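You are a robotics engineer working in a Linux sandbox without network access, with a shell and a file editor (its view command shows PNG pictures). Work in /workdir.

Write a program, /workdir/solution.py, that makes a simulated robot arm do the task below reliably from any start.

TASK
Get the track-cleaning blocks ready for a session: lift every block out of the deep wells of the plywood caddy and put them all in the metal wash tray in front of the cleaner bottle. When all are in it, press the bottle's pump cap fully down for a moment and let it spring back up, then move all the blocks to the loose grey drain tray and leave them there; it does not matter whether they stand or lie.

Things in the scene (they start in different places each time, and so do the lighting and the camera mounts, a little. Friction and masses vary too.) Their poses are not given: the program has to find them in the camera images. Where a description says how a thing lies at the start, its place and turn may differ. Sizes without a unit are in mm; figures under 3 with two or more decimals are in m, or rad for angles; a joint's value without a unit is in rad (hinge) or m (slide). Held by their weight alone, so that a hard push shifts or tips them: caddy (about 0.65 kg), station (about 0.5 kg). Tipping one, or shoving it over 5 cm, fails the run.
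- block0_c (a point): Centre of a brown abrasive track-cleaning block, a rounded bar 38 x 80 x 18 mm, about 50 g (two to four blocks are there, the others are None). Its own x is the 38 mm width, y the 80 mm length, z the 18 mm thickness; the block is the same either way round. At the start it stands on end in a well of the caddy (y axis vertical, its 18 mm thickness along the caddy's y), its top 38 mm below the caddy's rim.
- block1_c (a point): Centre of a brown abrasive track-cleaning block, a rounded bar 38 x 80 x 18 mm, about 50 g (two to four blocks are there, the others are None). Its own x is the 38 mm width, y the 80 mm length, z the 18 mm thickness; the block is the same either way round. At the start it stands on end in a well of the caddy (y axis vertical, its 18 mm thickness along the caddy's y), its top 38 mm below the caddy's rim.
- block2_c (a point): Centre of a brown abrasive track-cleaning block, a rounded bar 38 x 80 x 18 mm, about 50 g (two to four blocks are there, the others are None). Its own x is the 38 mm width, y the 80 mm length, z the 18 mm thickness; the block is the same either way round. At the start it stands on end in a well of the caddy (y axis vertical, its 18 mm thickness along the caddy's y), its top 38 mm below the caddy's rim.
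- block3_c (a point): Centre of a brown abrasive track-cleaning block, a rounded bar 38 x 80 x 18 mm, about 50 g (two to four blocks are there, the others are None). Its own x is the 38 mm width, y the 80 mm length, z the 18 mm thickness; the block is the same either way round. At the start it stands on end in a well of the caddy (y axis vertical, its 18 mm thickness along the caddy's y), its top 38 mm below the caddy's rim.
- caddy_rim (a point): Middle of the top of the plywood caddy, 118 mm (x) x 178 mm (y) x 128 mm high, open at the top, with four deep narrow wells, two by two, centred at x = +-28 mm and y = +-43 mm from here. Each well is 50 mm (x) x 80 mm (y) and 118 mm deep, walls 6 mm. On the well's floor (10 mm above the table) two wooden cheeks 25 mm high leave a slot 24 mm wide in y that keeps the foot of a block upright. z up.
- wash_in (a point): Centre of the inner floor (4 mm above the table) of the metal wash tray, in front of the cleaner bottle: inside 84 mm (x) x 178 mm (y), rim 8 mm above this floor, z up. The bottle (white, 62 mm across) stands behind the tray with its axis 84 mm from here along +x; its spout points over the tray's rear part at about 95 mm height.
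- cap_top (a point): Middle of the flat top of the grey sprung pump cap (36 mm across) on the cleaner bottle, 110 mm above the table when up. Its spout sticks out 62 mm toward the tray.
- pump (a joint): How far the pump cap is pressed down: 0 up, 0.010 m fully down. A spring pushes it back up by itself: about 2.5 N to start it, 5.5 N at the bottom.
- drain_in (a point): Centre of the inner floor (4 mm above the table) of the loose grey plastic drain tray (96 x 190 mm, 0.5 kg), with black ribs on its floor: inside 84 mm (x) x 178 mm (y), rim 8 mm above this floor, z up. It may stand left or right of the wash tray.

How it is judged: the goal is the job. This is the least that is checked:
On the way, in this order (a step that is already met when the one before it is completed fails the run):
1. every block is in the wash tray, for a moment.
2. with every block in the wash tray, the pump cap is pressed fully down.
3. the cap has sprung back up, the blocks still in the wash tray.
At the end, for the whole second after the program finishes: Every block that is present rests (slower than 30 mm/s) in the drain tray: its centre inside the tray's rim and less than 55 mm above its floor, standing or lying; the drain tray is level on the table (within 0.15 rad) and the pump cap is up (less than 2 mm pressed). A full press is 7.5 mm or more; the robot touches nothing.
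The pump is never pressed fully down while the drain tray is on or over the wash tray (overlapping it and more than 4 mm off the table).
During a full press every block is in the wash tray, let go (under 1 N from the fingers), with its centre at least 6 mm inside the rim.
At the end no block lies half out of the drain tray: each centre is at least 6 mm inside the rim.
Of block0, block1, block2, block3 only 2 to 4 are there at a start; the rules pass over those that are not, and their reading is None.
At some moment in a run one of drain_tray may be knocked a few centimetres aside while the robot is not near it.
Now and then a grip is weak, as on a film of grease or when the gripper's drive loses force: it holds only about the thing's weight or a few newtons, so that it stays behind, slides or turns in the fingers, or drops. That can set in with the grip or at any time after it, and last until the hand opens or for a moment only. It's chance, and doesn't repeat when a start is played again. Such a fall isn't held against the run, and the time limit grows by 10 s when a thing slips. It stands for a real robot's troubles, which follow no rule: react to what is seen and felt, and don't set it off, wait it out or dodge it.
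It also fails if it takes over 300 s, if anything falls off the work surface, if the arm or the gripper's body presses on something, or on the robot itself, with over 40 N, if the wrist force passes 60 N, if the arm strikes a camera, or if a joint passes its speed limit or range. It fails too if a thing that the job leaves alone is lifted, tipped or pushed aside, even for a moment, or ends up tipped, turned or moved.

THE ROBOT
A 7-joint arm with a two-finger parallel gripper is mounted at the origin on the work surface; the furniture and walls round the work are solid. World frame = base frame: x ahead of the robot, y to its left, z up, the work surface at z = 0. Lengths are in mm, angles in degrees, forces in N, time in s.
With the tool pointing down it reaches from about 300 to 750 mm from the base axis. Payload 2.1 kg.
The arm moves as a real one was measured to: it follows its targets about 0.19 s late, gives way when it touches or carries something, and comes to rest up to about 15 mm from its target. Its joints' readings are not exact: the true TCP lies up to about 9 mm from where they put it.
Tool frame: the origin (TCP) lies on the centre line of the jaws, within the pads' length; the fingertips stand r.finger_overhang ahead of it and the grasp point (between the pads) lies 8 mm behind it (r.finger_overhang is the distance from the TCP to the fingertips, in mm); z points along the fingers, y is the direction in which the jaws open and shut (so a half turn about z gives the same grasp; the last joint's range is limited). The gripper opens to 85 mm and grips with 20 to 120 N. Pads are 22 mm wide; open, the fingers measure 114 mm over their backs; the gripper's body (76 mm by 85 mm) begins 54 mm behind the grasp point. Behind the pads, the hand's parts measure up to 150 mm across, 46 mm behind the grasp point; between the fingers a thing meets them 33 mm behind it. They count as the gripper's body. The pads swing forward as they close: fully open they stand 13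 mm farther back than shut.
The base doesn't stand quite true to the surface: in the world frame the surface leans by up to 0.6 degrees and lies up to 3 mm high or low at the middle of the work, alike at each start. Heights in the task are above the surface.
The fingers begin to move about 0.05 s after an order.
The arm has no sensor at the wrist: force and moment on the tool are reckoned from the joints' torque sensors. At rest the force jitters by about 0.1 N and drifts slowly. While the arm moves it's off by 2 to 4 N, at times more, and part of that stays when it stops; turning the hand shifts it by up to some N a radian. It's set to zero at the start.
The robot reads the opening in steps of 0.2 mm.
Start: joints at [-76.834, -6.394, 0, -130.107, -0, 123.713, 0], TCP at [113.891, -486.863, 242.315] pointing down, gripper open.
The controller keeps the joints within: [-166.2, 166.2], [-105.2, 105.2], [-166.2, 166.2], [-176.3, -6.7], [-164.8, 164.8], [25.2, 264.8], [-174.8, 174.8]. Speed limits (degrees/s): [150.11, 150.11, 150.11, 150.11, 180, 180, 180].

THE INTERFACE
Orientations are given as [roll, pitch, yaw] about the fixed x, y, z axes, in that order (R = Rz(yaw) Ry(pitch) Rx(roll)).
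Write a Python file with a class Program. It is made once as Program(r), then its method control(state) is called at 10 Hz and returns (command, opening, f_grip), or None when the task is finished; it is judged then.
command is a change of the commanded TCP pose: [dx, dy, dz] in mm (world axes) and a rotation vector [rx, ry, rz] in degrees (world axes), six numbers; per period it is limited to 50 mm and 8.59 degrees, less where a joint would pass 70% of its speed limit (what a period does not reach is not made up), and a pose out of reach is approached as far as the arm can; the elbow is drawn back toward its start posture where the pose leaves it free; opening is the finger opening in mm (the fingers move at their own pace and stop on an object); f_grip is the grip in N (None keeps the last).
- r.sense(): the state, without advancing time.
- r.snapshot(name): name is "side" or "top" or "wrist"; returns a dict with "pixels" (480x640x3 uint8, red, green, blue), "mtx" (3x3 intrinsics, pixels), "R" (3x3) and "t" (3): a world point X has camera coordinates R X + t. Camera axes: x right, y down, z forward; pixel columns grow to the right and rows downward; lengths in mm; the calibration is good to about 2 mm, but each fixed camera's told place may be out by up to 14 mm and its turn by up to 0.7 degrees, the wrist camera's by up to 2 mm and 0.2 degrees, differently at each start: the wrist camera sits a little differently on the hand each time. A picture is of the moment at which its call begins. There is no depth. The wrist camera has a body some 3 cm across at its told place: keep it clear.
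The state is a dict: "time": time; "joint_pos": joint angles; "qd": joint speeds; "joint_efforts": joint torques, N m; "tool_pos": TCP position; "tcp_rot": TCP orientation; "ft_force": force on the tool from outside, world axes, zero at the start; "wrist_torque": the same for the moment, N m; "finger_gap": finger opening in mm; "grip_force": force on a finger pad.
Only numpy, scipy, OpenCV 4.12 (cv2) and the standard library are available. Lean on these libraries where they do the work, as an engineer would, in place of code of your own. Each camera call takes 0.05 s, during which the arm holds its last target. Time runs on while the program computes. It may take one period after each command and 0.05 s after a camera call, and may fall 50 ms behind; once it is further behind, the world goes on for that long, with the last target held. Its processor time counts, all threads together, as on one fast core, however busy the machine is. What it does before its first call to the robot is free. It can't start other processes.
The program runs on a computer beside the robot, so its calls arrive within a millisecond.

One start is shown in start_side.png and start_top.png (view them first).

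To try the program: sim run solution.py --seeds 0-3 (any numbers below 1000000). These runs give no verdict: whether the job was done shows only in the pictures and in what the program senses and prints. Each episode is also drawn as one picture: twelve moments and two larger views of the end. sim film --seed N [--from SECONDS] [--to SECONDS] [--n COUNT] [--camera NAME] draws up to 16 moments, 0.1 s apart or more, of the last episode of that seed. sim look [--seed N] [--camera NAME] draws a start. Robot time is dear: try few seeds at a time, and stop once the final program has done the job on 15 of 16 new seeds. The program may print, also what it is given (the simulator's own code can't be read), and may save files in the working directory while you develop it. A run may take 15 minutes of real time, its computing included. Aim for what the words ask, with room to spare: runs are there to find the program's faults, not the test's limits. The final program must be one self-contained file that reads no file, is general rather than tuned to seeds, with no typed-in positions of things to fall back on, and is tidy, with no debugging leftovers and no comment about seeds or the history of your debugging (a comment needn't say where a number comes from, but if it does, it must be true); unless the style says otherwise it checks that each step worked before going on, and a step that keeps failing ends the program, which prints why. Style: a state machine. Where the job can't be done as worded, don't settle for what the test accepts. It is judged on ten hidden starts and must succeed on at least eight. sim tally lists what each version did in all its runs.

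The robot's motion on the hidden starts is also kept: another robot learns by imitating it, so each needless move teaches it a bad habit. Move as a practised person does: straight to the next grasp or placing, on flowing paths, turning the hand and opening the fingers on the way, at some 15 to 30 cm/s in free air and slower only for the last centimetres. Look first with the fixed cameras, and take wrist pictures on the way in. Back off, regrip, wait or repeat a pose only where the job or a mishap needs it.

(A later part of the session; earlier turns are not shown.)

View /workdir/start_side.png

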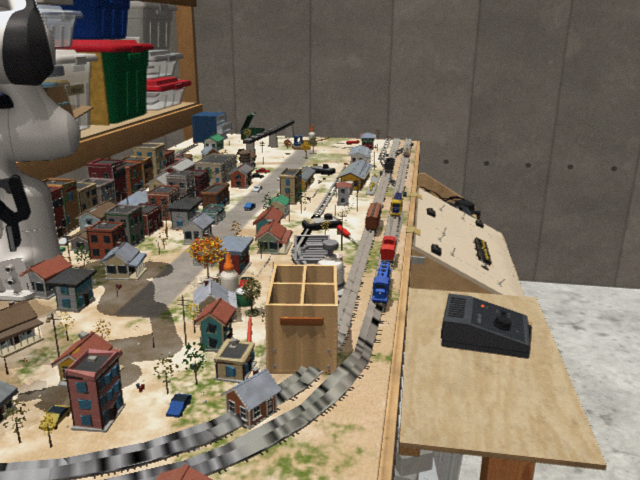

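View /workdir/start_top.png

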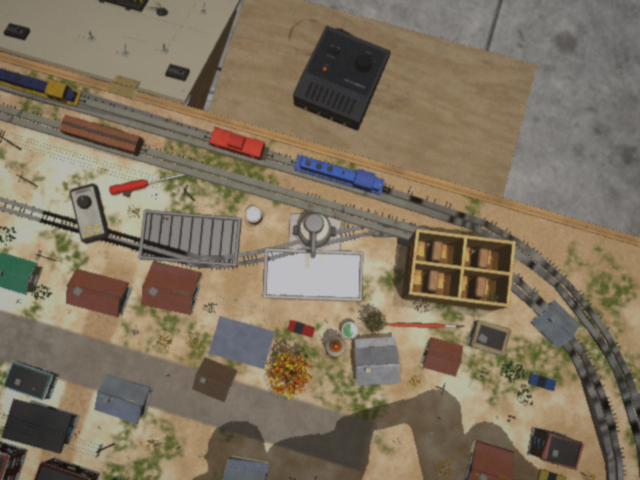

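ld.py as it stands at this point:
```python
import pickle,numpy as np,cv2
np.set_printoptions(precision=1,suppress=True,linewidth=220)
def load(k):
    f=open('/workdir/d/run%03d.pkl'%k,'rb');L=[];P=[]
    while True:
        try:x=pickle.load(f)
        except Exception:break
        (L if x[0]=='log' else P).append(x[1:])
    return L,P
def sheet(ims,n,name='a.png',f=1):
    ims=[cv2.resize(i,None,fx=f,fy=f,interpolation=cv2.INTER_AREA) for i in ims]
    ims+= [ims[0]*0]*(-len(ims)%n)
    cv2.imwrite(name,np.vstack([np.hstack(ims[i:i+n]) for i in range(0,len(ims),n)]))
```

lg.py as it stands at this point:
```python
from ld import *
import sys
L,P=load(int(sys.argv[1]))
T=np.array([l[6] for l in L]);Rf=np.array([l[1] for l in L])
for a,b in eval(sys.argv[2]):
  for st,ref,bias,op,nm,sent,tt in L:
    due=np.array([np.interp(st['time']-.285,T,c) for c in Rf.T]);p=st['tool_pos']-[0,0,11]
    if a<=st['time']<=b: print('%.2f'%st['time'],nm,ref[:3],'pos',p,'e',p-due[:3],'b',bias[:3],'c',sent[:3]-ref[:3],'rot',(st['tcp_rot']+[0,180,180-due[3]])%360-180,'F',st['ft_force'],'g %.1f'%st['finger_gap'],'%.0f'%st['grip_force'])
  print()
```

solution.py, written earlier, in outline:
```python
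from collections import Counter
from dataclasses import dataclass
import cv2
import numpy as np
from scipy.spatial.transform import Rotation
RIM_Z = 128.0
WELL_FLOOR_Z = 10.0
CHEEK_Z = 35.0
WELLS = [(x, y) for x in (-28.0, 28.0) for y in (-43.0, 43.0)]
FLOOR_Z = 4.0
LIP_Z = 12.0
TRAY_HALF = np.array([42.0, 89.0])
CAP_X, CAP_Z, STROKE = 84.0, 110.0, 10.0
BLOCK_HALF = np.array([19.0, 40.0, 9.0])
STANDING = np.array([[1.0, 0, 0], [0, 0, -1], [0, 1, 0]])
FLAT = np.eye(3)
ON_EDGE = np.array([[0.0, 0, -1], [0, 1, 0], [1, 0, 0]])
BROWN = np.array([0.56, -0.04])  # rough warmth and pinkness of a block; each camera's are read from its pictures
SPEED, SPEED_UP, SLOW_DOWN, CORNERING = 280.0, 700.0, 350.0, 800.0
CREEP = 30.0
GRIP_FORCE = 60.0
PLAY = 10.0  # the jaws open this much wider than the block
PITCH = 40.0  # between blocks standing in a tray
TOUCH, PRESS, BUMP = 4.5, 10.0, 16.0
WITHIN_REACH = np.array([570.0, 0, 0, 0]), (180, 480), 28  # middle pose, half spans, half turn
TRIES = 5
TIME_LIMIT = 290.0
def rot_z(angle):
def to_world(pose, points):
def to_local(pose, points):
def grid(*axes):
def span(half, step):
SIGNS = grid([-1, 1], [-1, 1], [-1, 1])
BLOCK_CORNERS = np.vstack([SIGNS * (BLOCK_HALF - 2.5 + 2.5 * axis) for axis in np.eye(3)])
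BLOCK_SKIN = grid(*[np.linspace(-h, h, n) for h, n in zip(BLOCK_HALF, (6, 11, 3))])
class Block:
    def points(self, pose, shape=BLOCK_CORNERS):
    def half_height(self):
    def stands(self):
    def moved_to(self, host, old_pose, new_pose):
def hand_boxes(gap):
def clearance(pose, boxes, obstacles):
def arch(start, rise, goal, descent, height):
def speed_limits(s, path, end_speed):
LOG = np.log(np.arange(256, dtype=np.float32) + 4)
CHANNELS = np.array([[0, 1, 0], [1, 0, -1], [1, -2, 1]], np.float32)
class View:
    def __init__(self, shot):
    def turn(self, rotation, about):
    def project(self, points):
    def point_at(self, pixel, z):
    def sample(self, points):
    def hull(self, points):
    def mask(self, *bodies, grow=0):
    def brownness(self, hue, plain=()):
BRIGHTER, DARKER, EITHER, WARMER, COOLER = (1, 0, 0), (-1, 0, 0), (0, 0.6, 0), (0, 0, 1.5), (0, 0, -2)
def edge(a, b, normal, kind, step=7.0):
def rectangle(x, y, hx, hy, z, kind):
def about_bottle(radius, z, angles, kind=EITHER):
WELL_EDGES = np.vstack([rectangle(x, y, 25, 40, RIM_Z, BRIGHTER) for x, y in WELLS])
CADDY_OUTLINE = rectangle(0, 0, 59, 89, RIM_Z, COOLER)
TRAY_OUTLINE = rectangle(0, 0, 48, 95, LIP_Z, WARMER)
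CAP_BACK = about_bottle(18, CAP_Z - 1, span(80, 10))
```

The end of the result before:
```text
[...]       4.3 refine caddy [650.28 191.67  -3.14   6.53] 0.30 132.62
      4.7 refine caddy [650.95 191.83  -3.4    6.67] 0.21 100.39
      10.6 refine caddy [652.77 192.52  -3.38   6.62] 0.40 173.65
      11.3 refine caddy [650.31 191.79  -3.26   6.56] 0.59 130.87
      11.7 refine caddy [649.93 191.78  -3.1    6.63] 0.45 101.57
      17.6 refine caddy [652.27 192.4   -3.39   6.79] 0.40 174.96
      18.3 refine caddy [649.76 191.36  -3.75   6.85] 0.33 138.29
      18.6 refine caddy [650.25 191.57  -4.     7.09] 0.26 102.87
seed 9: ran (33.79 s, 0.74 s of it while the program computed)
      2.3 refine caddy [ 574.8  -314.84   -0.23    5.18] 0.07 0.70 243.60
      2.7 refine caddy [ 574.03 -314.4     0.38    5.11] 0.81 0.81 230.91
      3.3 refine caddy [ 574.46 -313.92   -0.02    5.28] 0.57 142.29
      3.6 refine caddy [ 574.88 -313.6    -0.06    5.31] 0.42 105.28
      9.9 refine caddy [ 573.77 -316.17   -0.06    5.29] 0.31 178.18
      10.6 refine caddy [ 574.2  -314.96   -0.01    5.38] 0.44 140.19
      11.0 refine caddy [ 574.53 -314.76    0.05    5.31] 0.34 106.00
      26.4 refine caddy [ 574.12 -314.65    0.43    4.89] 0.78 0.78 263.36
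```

```bash
cd /workdir; python3 - <<'E'
from ld import *
from solution import *
np.set_printoptions(precision=2)
ims=[];g=lambda x:cv2.cvtColor(np.clip(x,0,255).astype(np.uint8),8)
for k,t in ((19,2.6),(19,13.9),(19,16.1)):
    L,P=load(k);i=np.argmin([abs(p[1]['time']-t)+9*(p[0]=='top') for p in P]);p=P[i][2];v=View(p);print(P[i+1][6])
    ims+=[p['pixels'][:,:,::-1],g(v.image[...,1]*300),g(v.image[...,2]*900+170),g(v.brownness(P[i+1][6],[to_world(P[i][3]['wash'],TRAY_LIP)])*127+128)]
    for h,c,a,l in P[i][5]:
      if h=='wash':
        m=v.mask(Block(h,c,a).points(P[i+1][3][h],BLOCK_CORNERS*.8)); print(np.percentile(v.image[m],[5,25,50,90],axis=0).T.ravel())
sheet(ims,4,f=.75)
E
awk '/^seed 11/,/^seed 12/' out.txt | sed -n '/33.4 press/,/42.0 s/p'; python3 lg.py 18 "[(34.2,36.3),(39.4,41)]"; sim film --seed 11 --from 34.4 --to 40.8 --n 16 --camera wrist
```

View /workdir/a.png

```text
[ 0.54 -0.06]
[ 0.54 -0.06]
[ 4.08  4.12  4.16  4.82  0.21  0.25  0.29  0.51 -0.05 -0.04 -0.03 -0.02]
[ 0.54 -0.06]
[ 4.15  4.35  4.48  4.63  0.12  0.27  0.35  0.38 -0.03 -0.02 -0.01 -0.01]
      33.4 press True 7.48 [-0.88  1.06 -7.48  0.  ]
      33.4 state choose
      33.4 state reach
      33.8 refine wash [565.87 -69.8   -3.8    2.7 ] 0.32 118.65
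      33.8 cap -4.00 0.88 0.88
      33.8 check wash [ -5.19 -66.17  44.  ] [-2.  0.  0.] 1.02 0.95 0.00
      34.4 refine wash [566.22 -71.28  -3.73   2.77] 0.31 107.24
      34.4 check wash [ -6.19 -66.17  44.  ] [2. 1. 0.] 1.02 0.95 0.00
      34.6 state grip
      34.8 top drain [-14.32  32.4   -0.    -0.04] 0.52 -0.06
      35.1 grip [-2.65  0.2   0.66  0.17] 16.56
      35.1 state carry
      35.1 placing [ -2.64 -66.    70.66   0.  ] 0.00
      36.5 refine drain [ 562.85 -279.7    -4.33  -14.12] 0.42 0.46 183.33
      36.8 refine drain [ 563.49 -276.9    -4.21  -13.92] 0.66 0.66 170.37
      37.5 state set_down
      37.9 set [-0.23 -0.37  0.4  -0.1 ] True
      38.1 state choose
      38.1 state reach
      39.2 refine wash [567.12 -70.61  -3.7    2.81] 0.29 132.83
      39.2 check wash [ -4.52 -27.26  44.  ] [0. 4. 0.] 0.88 0.89 0.00
      39.8 refine wash [566.46 -69.77  -3.68   2.77] 0.36 107.21
      39.8 check wash [ -4.52 -24.06  44.  ] [ 0. -3.  0.] 1.02 0.94 0.00
      40.1 state grip
      40.8 top drain [-0.14 -0.05 -0.    0.03] 0.63 0.63
      41.1 grip [ -3.7    2.07 -13.39   0.27] 0.00
    41.1 s: the fingers missed the block
      41.4 state choose
      41.4 state reach
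      42.1 refine wash [566.14 -69.89  -3.62   2.65] 0.33 109.70
      42.1 check wash [ -4.52 -26.46  44.  ] [-4. -4.  0.] 1.01 0.50 0.25
    42.0 s: a block is not where it was
34.20 reach [ 562.8 -136.2   85.3] pos [ 578.3 -123.   116.7] e [-0.2  0.5 -2.2] b [-3.1  0.7  3.2] c [-0.2  0.7 -0. ] rot [-0.7 -0.2  1. ] F [1.  0.9 0.9] g 27.9 0
34.30 reach [ 563.6 -136.6   75.6] pos [ 565.7 -135.   107.2] e [-2.5 -3.2 -0.5] b [-2.7  1.3  3.3] c [1.3 0.9 0.6] rot [-0.8 -0.3  1. ] F [ 0.2 -0.2  0.8] g 27.9 0
34.45 reach [ 564.  -136.7   71.4] pos [ 558.2 -139.3   91.8] e [-4.9 -3.3  2.5] b [-1.8  1.9  2.8] c [ 2.6  1.5 -0.7] rot [-0.9 -0.3  1.1] F [0.5 0.5 0.9] g 27.9 0
34.55 reach [ 564.1 -136.8   70.3] pos [ 558.4 -138.5   83.7] e [-4.8 -2.1  2.6] b [-0.9  2.3  2.4] c [3.2 1.7 0. ] rot [-0.9 -0.3  1.2] F [1.5 0.4 0.8] g 27.9 0
34.65 grip [ 564.2 -136.8   67.3] pos [ 559.  -137.6   76.4] e [-4.7 -1.   1.4] b [-0.1  2.4  2.4] c [ 3.6  1.6 -3.6] rot [-0.9 -0.3  1.3] F [1.1 0.3 0.2] g 27.9 0
34.75 grip [ 564.2 -136.8   70.8] pos [ 559.2 -136.8   70.8] e [-4.8 -0.1 -0.4] b [-0.1  2.4  2.4] c [ 1.9  1.4 -1.7] rot [-0.9 -0.3  1.4] F [1.1 0.4 0.7] g 27.9 0
34.90 grip [ 564.2 -136.8   70.8] pos [ 559.2 -136.2   65.7] e [-4.9  0.6 -2.6] b [-0.1  2.4  2.4] c [ 1.9  1.4 -1.8] rot [-0.8 -0.1  1.4] F [1.3 1.  1.1] g 22.1 0
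35.00 grip [ 564.2 -136.8   70.8] pos [ 561.2 -136.6   66.6] e [-3.   0.3 -2.2] b [-0.1  2.4  2.4] c [ 1.9  1.4 -1.8] rot [-0.9 -0.3  1.4] F [1.6 0.5 1. ] g 16.6 61
35.10 carry [ 564.2 -136.8   77.8] pos [ 561.5 -136.6   66.9] e [-2.6  0.2 -3.9] b [0.4 2.4 3.1] c [-4.9  3.2 13.3] rot [-0.9 -0.3  1.4] F [1.2 1.3 0.4] g 16.6 61
35.20 carry [ 564.2 -136.8   91.8] pos [ 561.6 -136.6   66.9] e [-2.6  0.2 -3.9] b [0.9 2.4 3.8] c [-4.9  2.7 15. ] rot [-0.9 -0.3  1.4] F [1.3 1.4 0.7] g 16.6 61
35.30 carry [ 564.2 -136.8  112.8] pos [ 562.3 -136.7   69.2] e [-1.9  0.1 -2.7] b [1.2 2.4 4.3] c [-4.6  2.1 16.3] rot [-1.  -0.5  1.4] F [ 1.3  0.7 -0.8] g 16.6 61
35.40 carry [ 564.2 -136.8  131.1] pos [ 562.9 -136.6   78.3] e [-1.3  0.2 -1.7] b [1.4 2.3 4.6] c [-3.5  1.1  8.5] rot [-0.9 -0.5  1.4] F [ 1.4  0.3 -2.4] g 16.6 61
35.50 carry [ 564.2 -136.8  145.8] pos [ 564.  -136.4   95.1] e [-0.2  0.4  0.1] b [1.5 2.3 4.6] c [-3.1  0.7  7. ] rot [-0.8 -0.5  1.4] F [ 0.6  0.6 -1.9] g 16.6 61
35.60 carry [ 564.2 -137.1  157.1] pos [ 564.9 -136.2  115.7] e [0.7 0.6 0.1] b [1.3 2.2 4.5] c [-2.9  0.2  6.8] rot [-0.7 -0.4  1.4] F [ 1.1  0.9 -0.6] g 16.6 61
35.70 carry [ 563.7 -143.9  166.2] pos [ 565.5 -136.2  134.2] e [1.3 0.6 0.9] b [1.1 2.1 4.4] c [-2.5 -1.9  7.1] rot [-0.6 -0.3  1.5] F [1.9 0.7 0.1] g 16.6 61
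35.80 carry [ 562.5 -160.9  173.7] pos [ 565.8 -136.3  148.8] e [1.6 0.6 1.3] b [0.8 2.  4.1] c [-1.3 -1.7  7.1] rot [-0.6 -0.3  1.6] F [ 0.9  0.8 -0.2] g 16.6 61
35.90 carry [ 560.8 -186.   179. ] pos [ 565.9 -137.6  159.7] e [1.8 0.5 1.3] b [0.5 1.9 3.9] c [0.6 1.4 5.8] rot [-0.6 -0.4  1.5] F [ 1.7  1.7 -0.7] g 16.6 61
36.00 carry [ 559.  -213.8  181.8] pos [ 565.8 -144.8  168.1] e [2.3 1.7 0.8] b [0.1 1.6 3.8] c [3.4 2.3 0.2] rot [-0.6 -0.4  1.1] F [0.7 1.7 0.1] g 16.6 61
36.10 carry [ 557.1 -241.7  182.4] pos [ 564.6 -161.3  174.9] e [2.3 3.4 0.4] b [-0.4  0.9  3.7] c [4.  2.2 0.6] rot [-0.7 -0.4  0.8] F [ 2.1  1.3 -0. ] g 16.6 61
36.20 carry [ 555.3 -267.8  181.3] pos [ 561.3 -186.   180.4] e [0.7 4.1 1. ] b [-0.5  0.2  3.5] c [5.2 1.6 0.5] rot [-0.9 -0.3  1. ] F [1.4 2.2 0.7] g 16.6 61
36.30 carry [ 553.8 -290.1  178.8] pos [ 557.9 -215.1  183.2] e [-0.8  2.9  1.3] b [-0.3 -0.3  3.3] c [5.9 1.4 0.5] rot [-0.9 -0.3  1.4] F [1.3 0.8 1. ] g 16.6 61

39.45 reach [563.7 -96.  109.7] pos [ 558.8 -135.9  125.6] e [-1.9 -4.4  0.1] b [-0.7 -0.9  3.3] c [ 1.4 -1.7 -2.9] rot [-0.5 -0.4  0.9] F [ 2.2 -0.5  0.9] g 27.9 0
39.55 reach [563.8 -95.   94.6] pos [ 560.2 -119.   121.9] e [-2.  -4.8  0.5] b [-0.4 -0.1  3.2] c [ 3.2 -0.1 -8.8] rot [-0.4 -0.4  1.1] F [1.4 0.4 0.8] g 27.9 0
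39.65 reach [563.8 -94.9  82.1] pos [ 561.4 -104.1  117. ] e [-1.8 -2.1  1.3] b [-0.   0.3  2.9] c [ 4.2  0.7 -0.4] rot [-0.4 -0.5  1.2] F [1.4 1.5 2. ] g 27.9 0
39.75 reach [563.4 -95.8  71.1] pos [562.6 -94.8 107.2] e [-1.1  1.1 -0.2] b [0.2 0.1 3. ] c [ 3.6 -0.5  0.4] rot [-0.3 -0.4  1.3] F [1.1 1.3 1.3] g 27.9 0
39.90 reach [563.3 -96.2  66.1] pos [564.3 -91.1  87.5] e [0.5 3.9 1. ] b [ 0.1 -0.6  2.8] c [ 2.7 -2.1 -0.1] rot [-0.3 -0.4  1.4] F [1.2 0.5 0.9] g 27.9 0
40.00 reach [563.3 -96.3  64.3] pos [567.3 -93.4  82.5] e [3.6 1.9 5.2] b [-0.6 -0.9  1.8] c [ 0.8 -2.  -1.5] rot [-0.6 -0.9  1.4] F [1.  0.7 8.8] g 27.9 3
40.10 grip [563.2 -96.4  61.3] pos [567.6 -96.6  82.3] e [ 4.2 -0.7 12. ] b [-1.3 -0.8  1.8] c [-0.5 -1.3 -3.7] rot [-0.7 -1.1  1.2] F [-0.4  0.1  9.9] g 27.9 5
40.20 grip [563.2 -96.4  58.3] pos [567.1 -99.2  81.8] e [ 3.8 -3.  16. ] b [-2.  -0.2  1.8] c [-0.9 -0.3 -2.7] rot [-0.9 -1.2  1.1] F [-0.6  0.  11.1] g 27.9 6
40.30 grip [563.2 -96.4  55.3] pos [ 566.5 -101.    81.4] e [ 3.2 -4.6 17.5] b [-2.6  0.6  1.8] c [-1.4  0.8 -2.7] rot [-0.9 -1.1  0.9] F [-0.2 -0.2 12.9] g 27.9 6
40.40 grip [563.2 -96.4  52.3] pos [ 566.5 -101.9   81. ] e [ 3.3 -5.5 20.2] b [-3.2  1.6  1.8] c [-2.   1.9 -2.7] rot [-1.  -1.2  0.9] F [ 0.5 -0.3 10.2] g 27.9 4
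40.50 grip [563.2 -96.4  49.3] pos [ 567.1 -102.1   79.7] e [ 3.9 -5.7 21.9] b [-3.9  2.6  1.8] c [-2.9  2.9 -2.7] rot [-1.  -1.3  0.9] F [1.5 0.4 4.2] g 27.9 1
40.60 grip [563.2 -96.4  46.3] pos [562.9 -99.1  69.5] e [-0.4 -2.7 14.7] b [-3.8  3.1  1.8] c [-1.7  2.3 -2.7] rot [-0.8 -0.6  1.1] F [ 2.2 -0.2  2. ] g 27.9 0
40.70 grip [563.2 -96.4  56.5] pos [559.1 -95.3  56.5] e [-4.1  1.1  4.6] b [-3.8  3.1  1.8] c [-2.4  1.6 -2.5] rot [-0.5  0.1  1.4] F [ 1.  -0.2  0.9] g 27.9 0
40.85 grip [563.2 -96.4  56.5] pos [557.6 -92.5  43.7] e [-5.6  4.  -3.6] b [-3.8  3.1  1.8] c [-2.5  1.7 -2.5] rot [-0.3  0.5  1.6] F [ 2.1 -0.2  0.2] g 22.1 0
40.95 grip [563.2 -96.4  56.5] pos [557.7 -92.6  42.6] e [-5.6  3.9 -8.1] b [-3.8  3.1  1.8] c [-2.5  1.7 -2.5] rot [-0.4  0.5  1.6] F [1.7 0.4 0.9] g 7.2 0

picture: /workdir/pics/part_1_11.png
```

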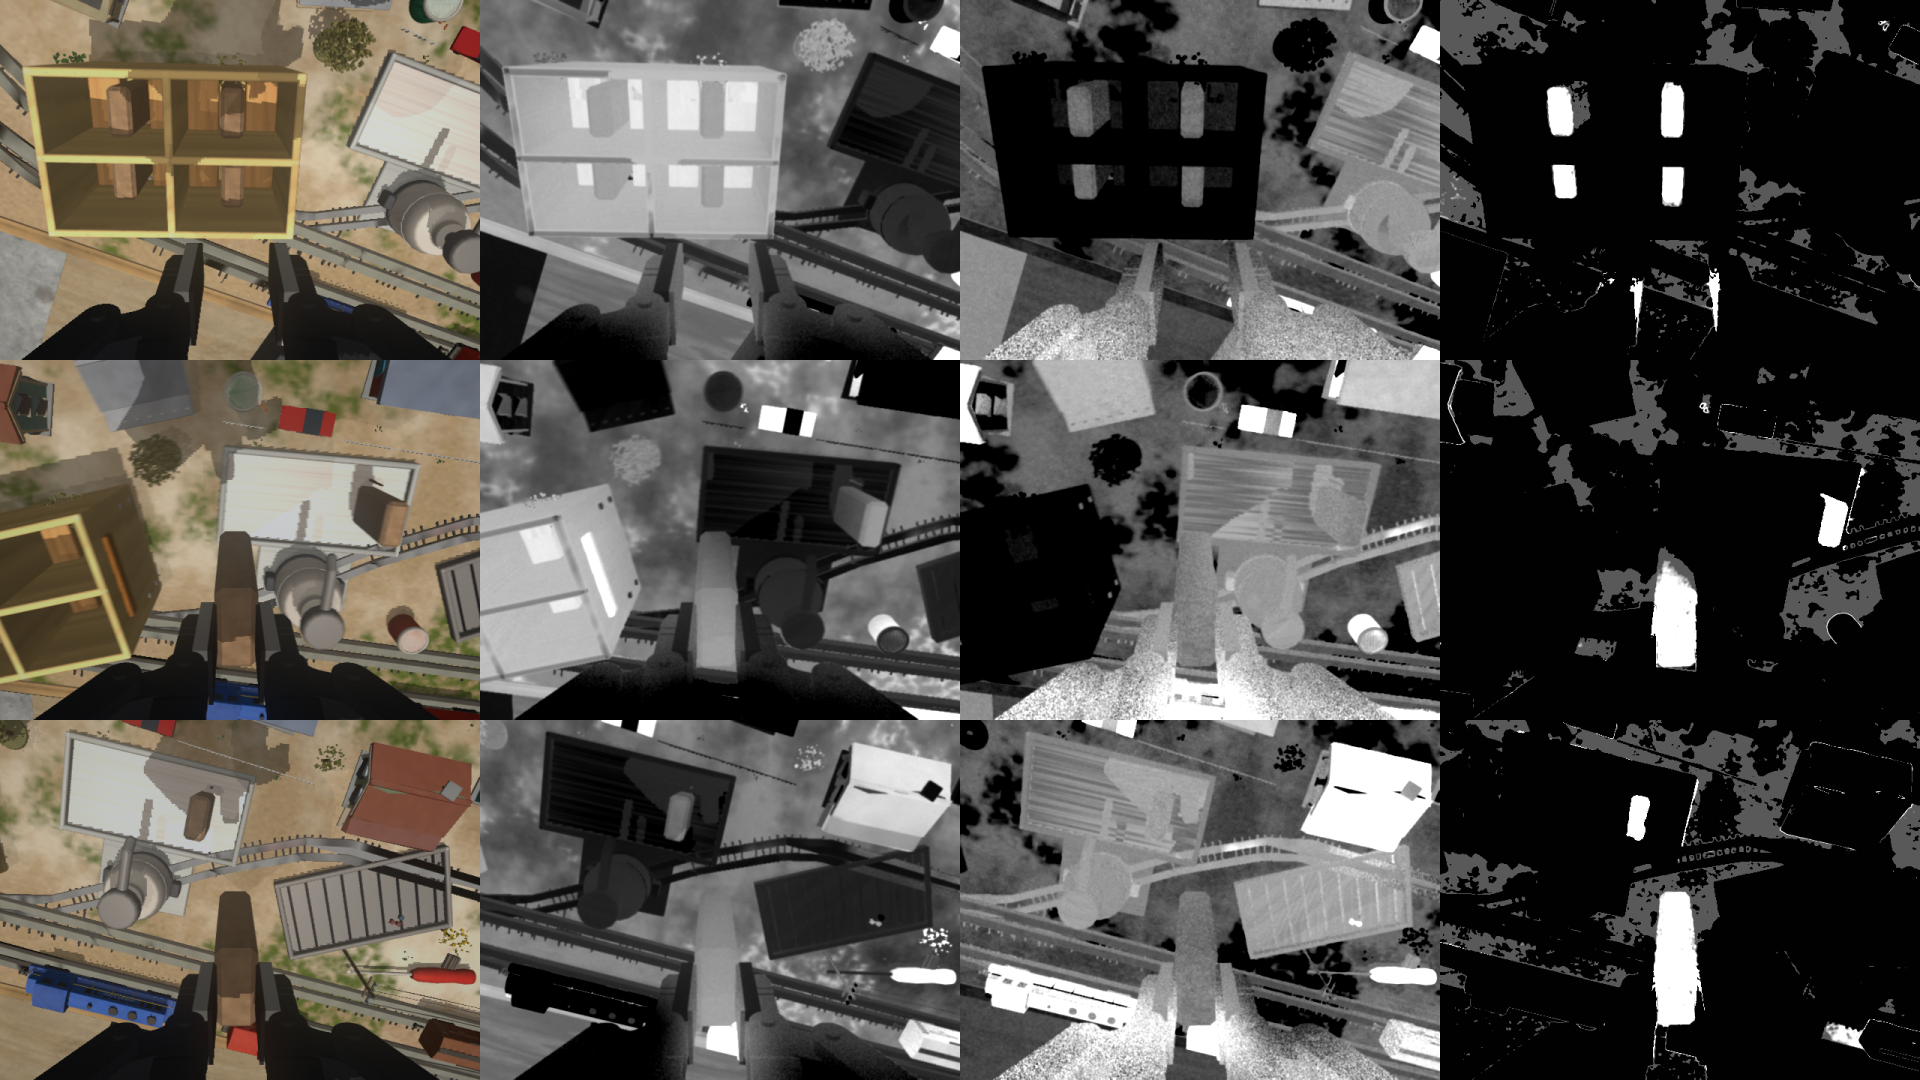

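```bash
cd /workdir; cat > t9.py <<'E'
from ld import *
np.set_printoptions(precision=3)
for k in (19,13,16,3,18,17,20,21,22,14,15):
  L,P=load(k);W=[p for p in P if p[0]=='wrist' and 27<p[1]['finger_gap']<29][:8]
  I=[p[2]['pixels'].astype(np.float32)/255 for p in W]
  m=np.median([i[...,1] for i in I],0)<.2;m[:340]=0;m=cv2.erode(m.astype(np.uint8),np.ones((11,11)))>0
  out=[]
  for g in (1,2.2):
    J=[i**g for i in I];y=np.array([cv2.blur(j,(5,5))[m] for j in J]);y0=y.mean();y-=y.mean(0)
    for s in (10,20,40,80,160):
        B=np.array([cv2.resize(cv2.GaussianBlur(cv2.resize(j,(80,60),interpolation=cv2.INTER_AREA),(0,0),s/8),(640,480))[m] for j in J]);B-=B.mean(0)
        a=(y*B).sum()/(B*B).sum();out.append('%.2f(%.2f)'%(a,1-((y-a*B)**2).sum()/(y*y).sum()))
    out.append('| %.3f |'%y0)
  print(k,*out)
E
python3 t9.py
```

```text
19 0.62(0.72) 0.42(0.58) 0.29(0.41) 0.18(0.22) 0.21(0.18) | 0.089 | 0.08(0.23) 0.06(0.29) 0.04(0.29) 0.03(0.20) 0.04(0.21) | 0.005 |
13 0.38(0.40) 0.17(0.18) 0.06(0.04) -0.00(0.00) -0.03(0.02) | 0.092 | 0.02(0.04) 0.01(0.03) 0.00(0.01) -0.00(0.00) -0.00(0.01) | 0.005 |
16 0.50(0.59) 0.35(0.52) 0.31(0.50) 0.30(0.37) 0.26(0.16) | 0.090 | 0.05(0.14) 0.04(0.23) 0.04(0.28) 0.03(0.19) 0.02(0.09) | 0.005 |
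3 0.21(0.18) 0.08(0.06) 0.05(0.04) 0.04(0.04) 0.05(0.05) | 0.068 | 0.00(0.00) 0.00(0.00) 0.00(0.02) 0.00(0.04) 0.01(0.05) | 0.003 |
18 0.57(0.63) 0.38(0.50) 0.31(0.50) 0.30(0.50) 0.40(0.51) | 0.097 | 0.05(0.09) 0.04(0.14) 0.04(0.26) 0.04(0.32) 0.04(0.31) | 0.006 |
17 0.35(0.32) 0.16(0.14) 0.09(0.07) 0.07(0.06) 0.07(0.03) | 0.083 | 0.01(0.01) 0.00(0.00) 0.00(0.00) 0.00(0.00) 0.00(0.00) | 0.005 |
20 0.50(0.48) 0.25(0.26) 0.16(0.20) 0.14(0.22) 0.15(0.18) | 0.088 | 0.03(0.04) 0.01(0.04) 0.01(0.05) 0.01(0.10) 0.01(0.09) | 0.005 |
21 0.39(0.38) 0.17(0.17) 0.08(0.10) 0.05(0.06) 0.03(0.02) | 0.082 | 0.01(0.02) 0.01(0.01) 0.01(0.02) 0.00(0.02) 0.00(0.00) | 0.005 |
22 0.28(0.23) 0.08(0.05) -0.02(0.00) -0.04(0.05) -0.04(0.04) | 0.107 | 0.01(0.01) 0.00(0.00) -0.01(0.02) -0.01(0.04) -0.00(0.03) | 0.007 |
14 0.38(0.27) 0.05(0.01) -0.06(0.05) -0.07(0.13) -0.08(0.16) | 0.108 | -0.01(0.00) -0.01(0.04) -0.01(0.10) -0.01(0.13) -0.01(0.15) | 0.008 |
15 0.65(0.63) 0.42(0.39) 0.29(0.24) 0.24(0.14) 0.21(0.10) | 0.068 | 0.03(0.03) 0.01(0.02) 0.01(0.03) 0.01(0.03) 0.02(0.06) | 0.003 |
```

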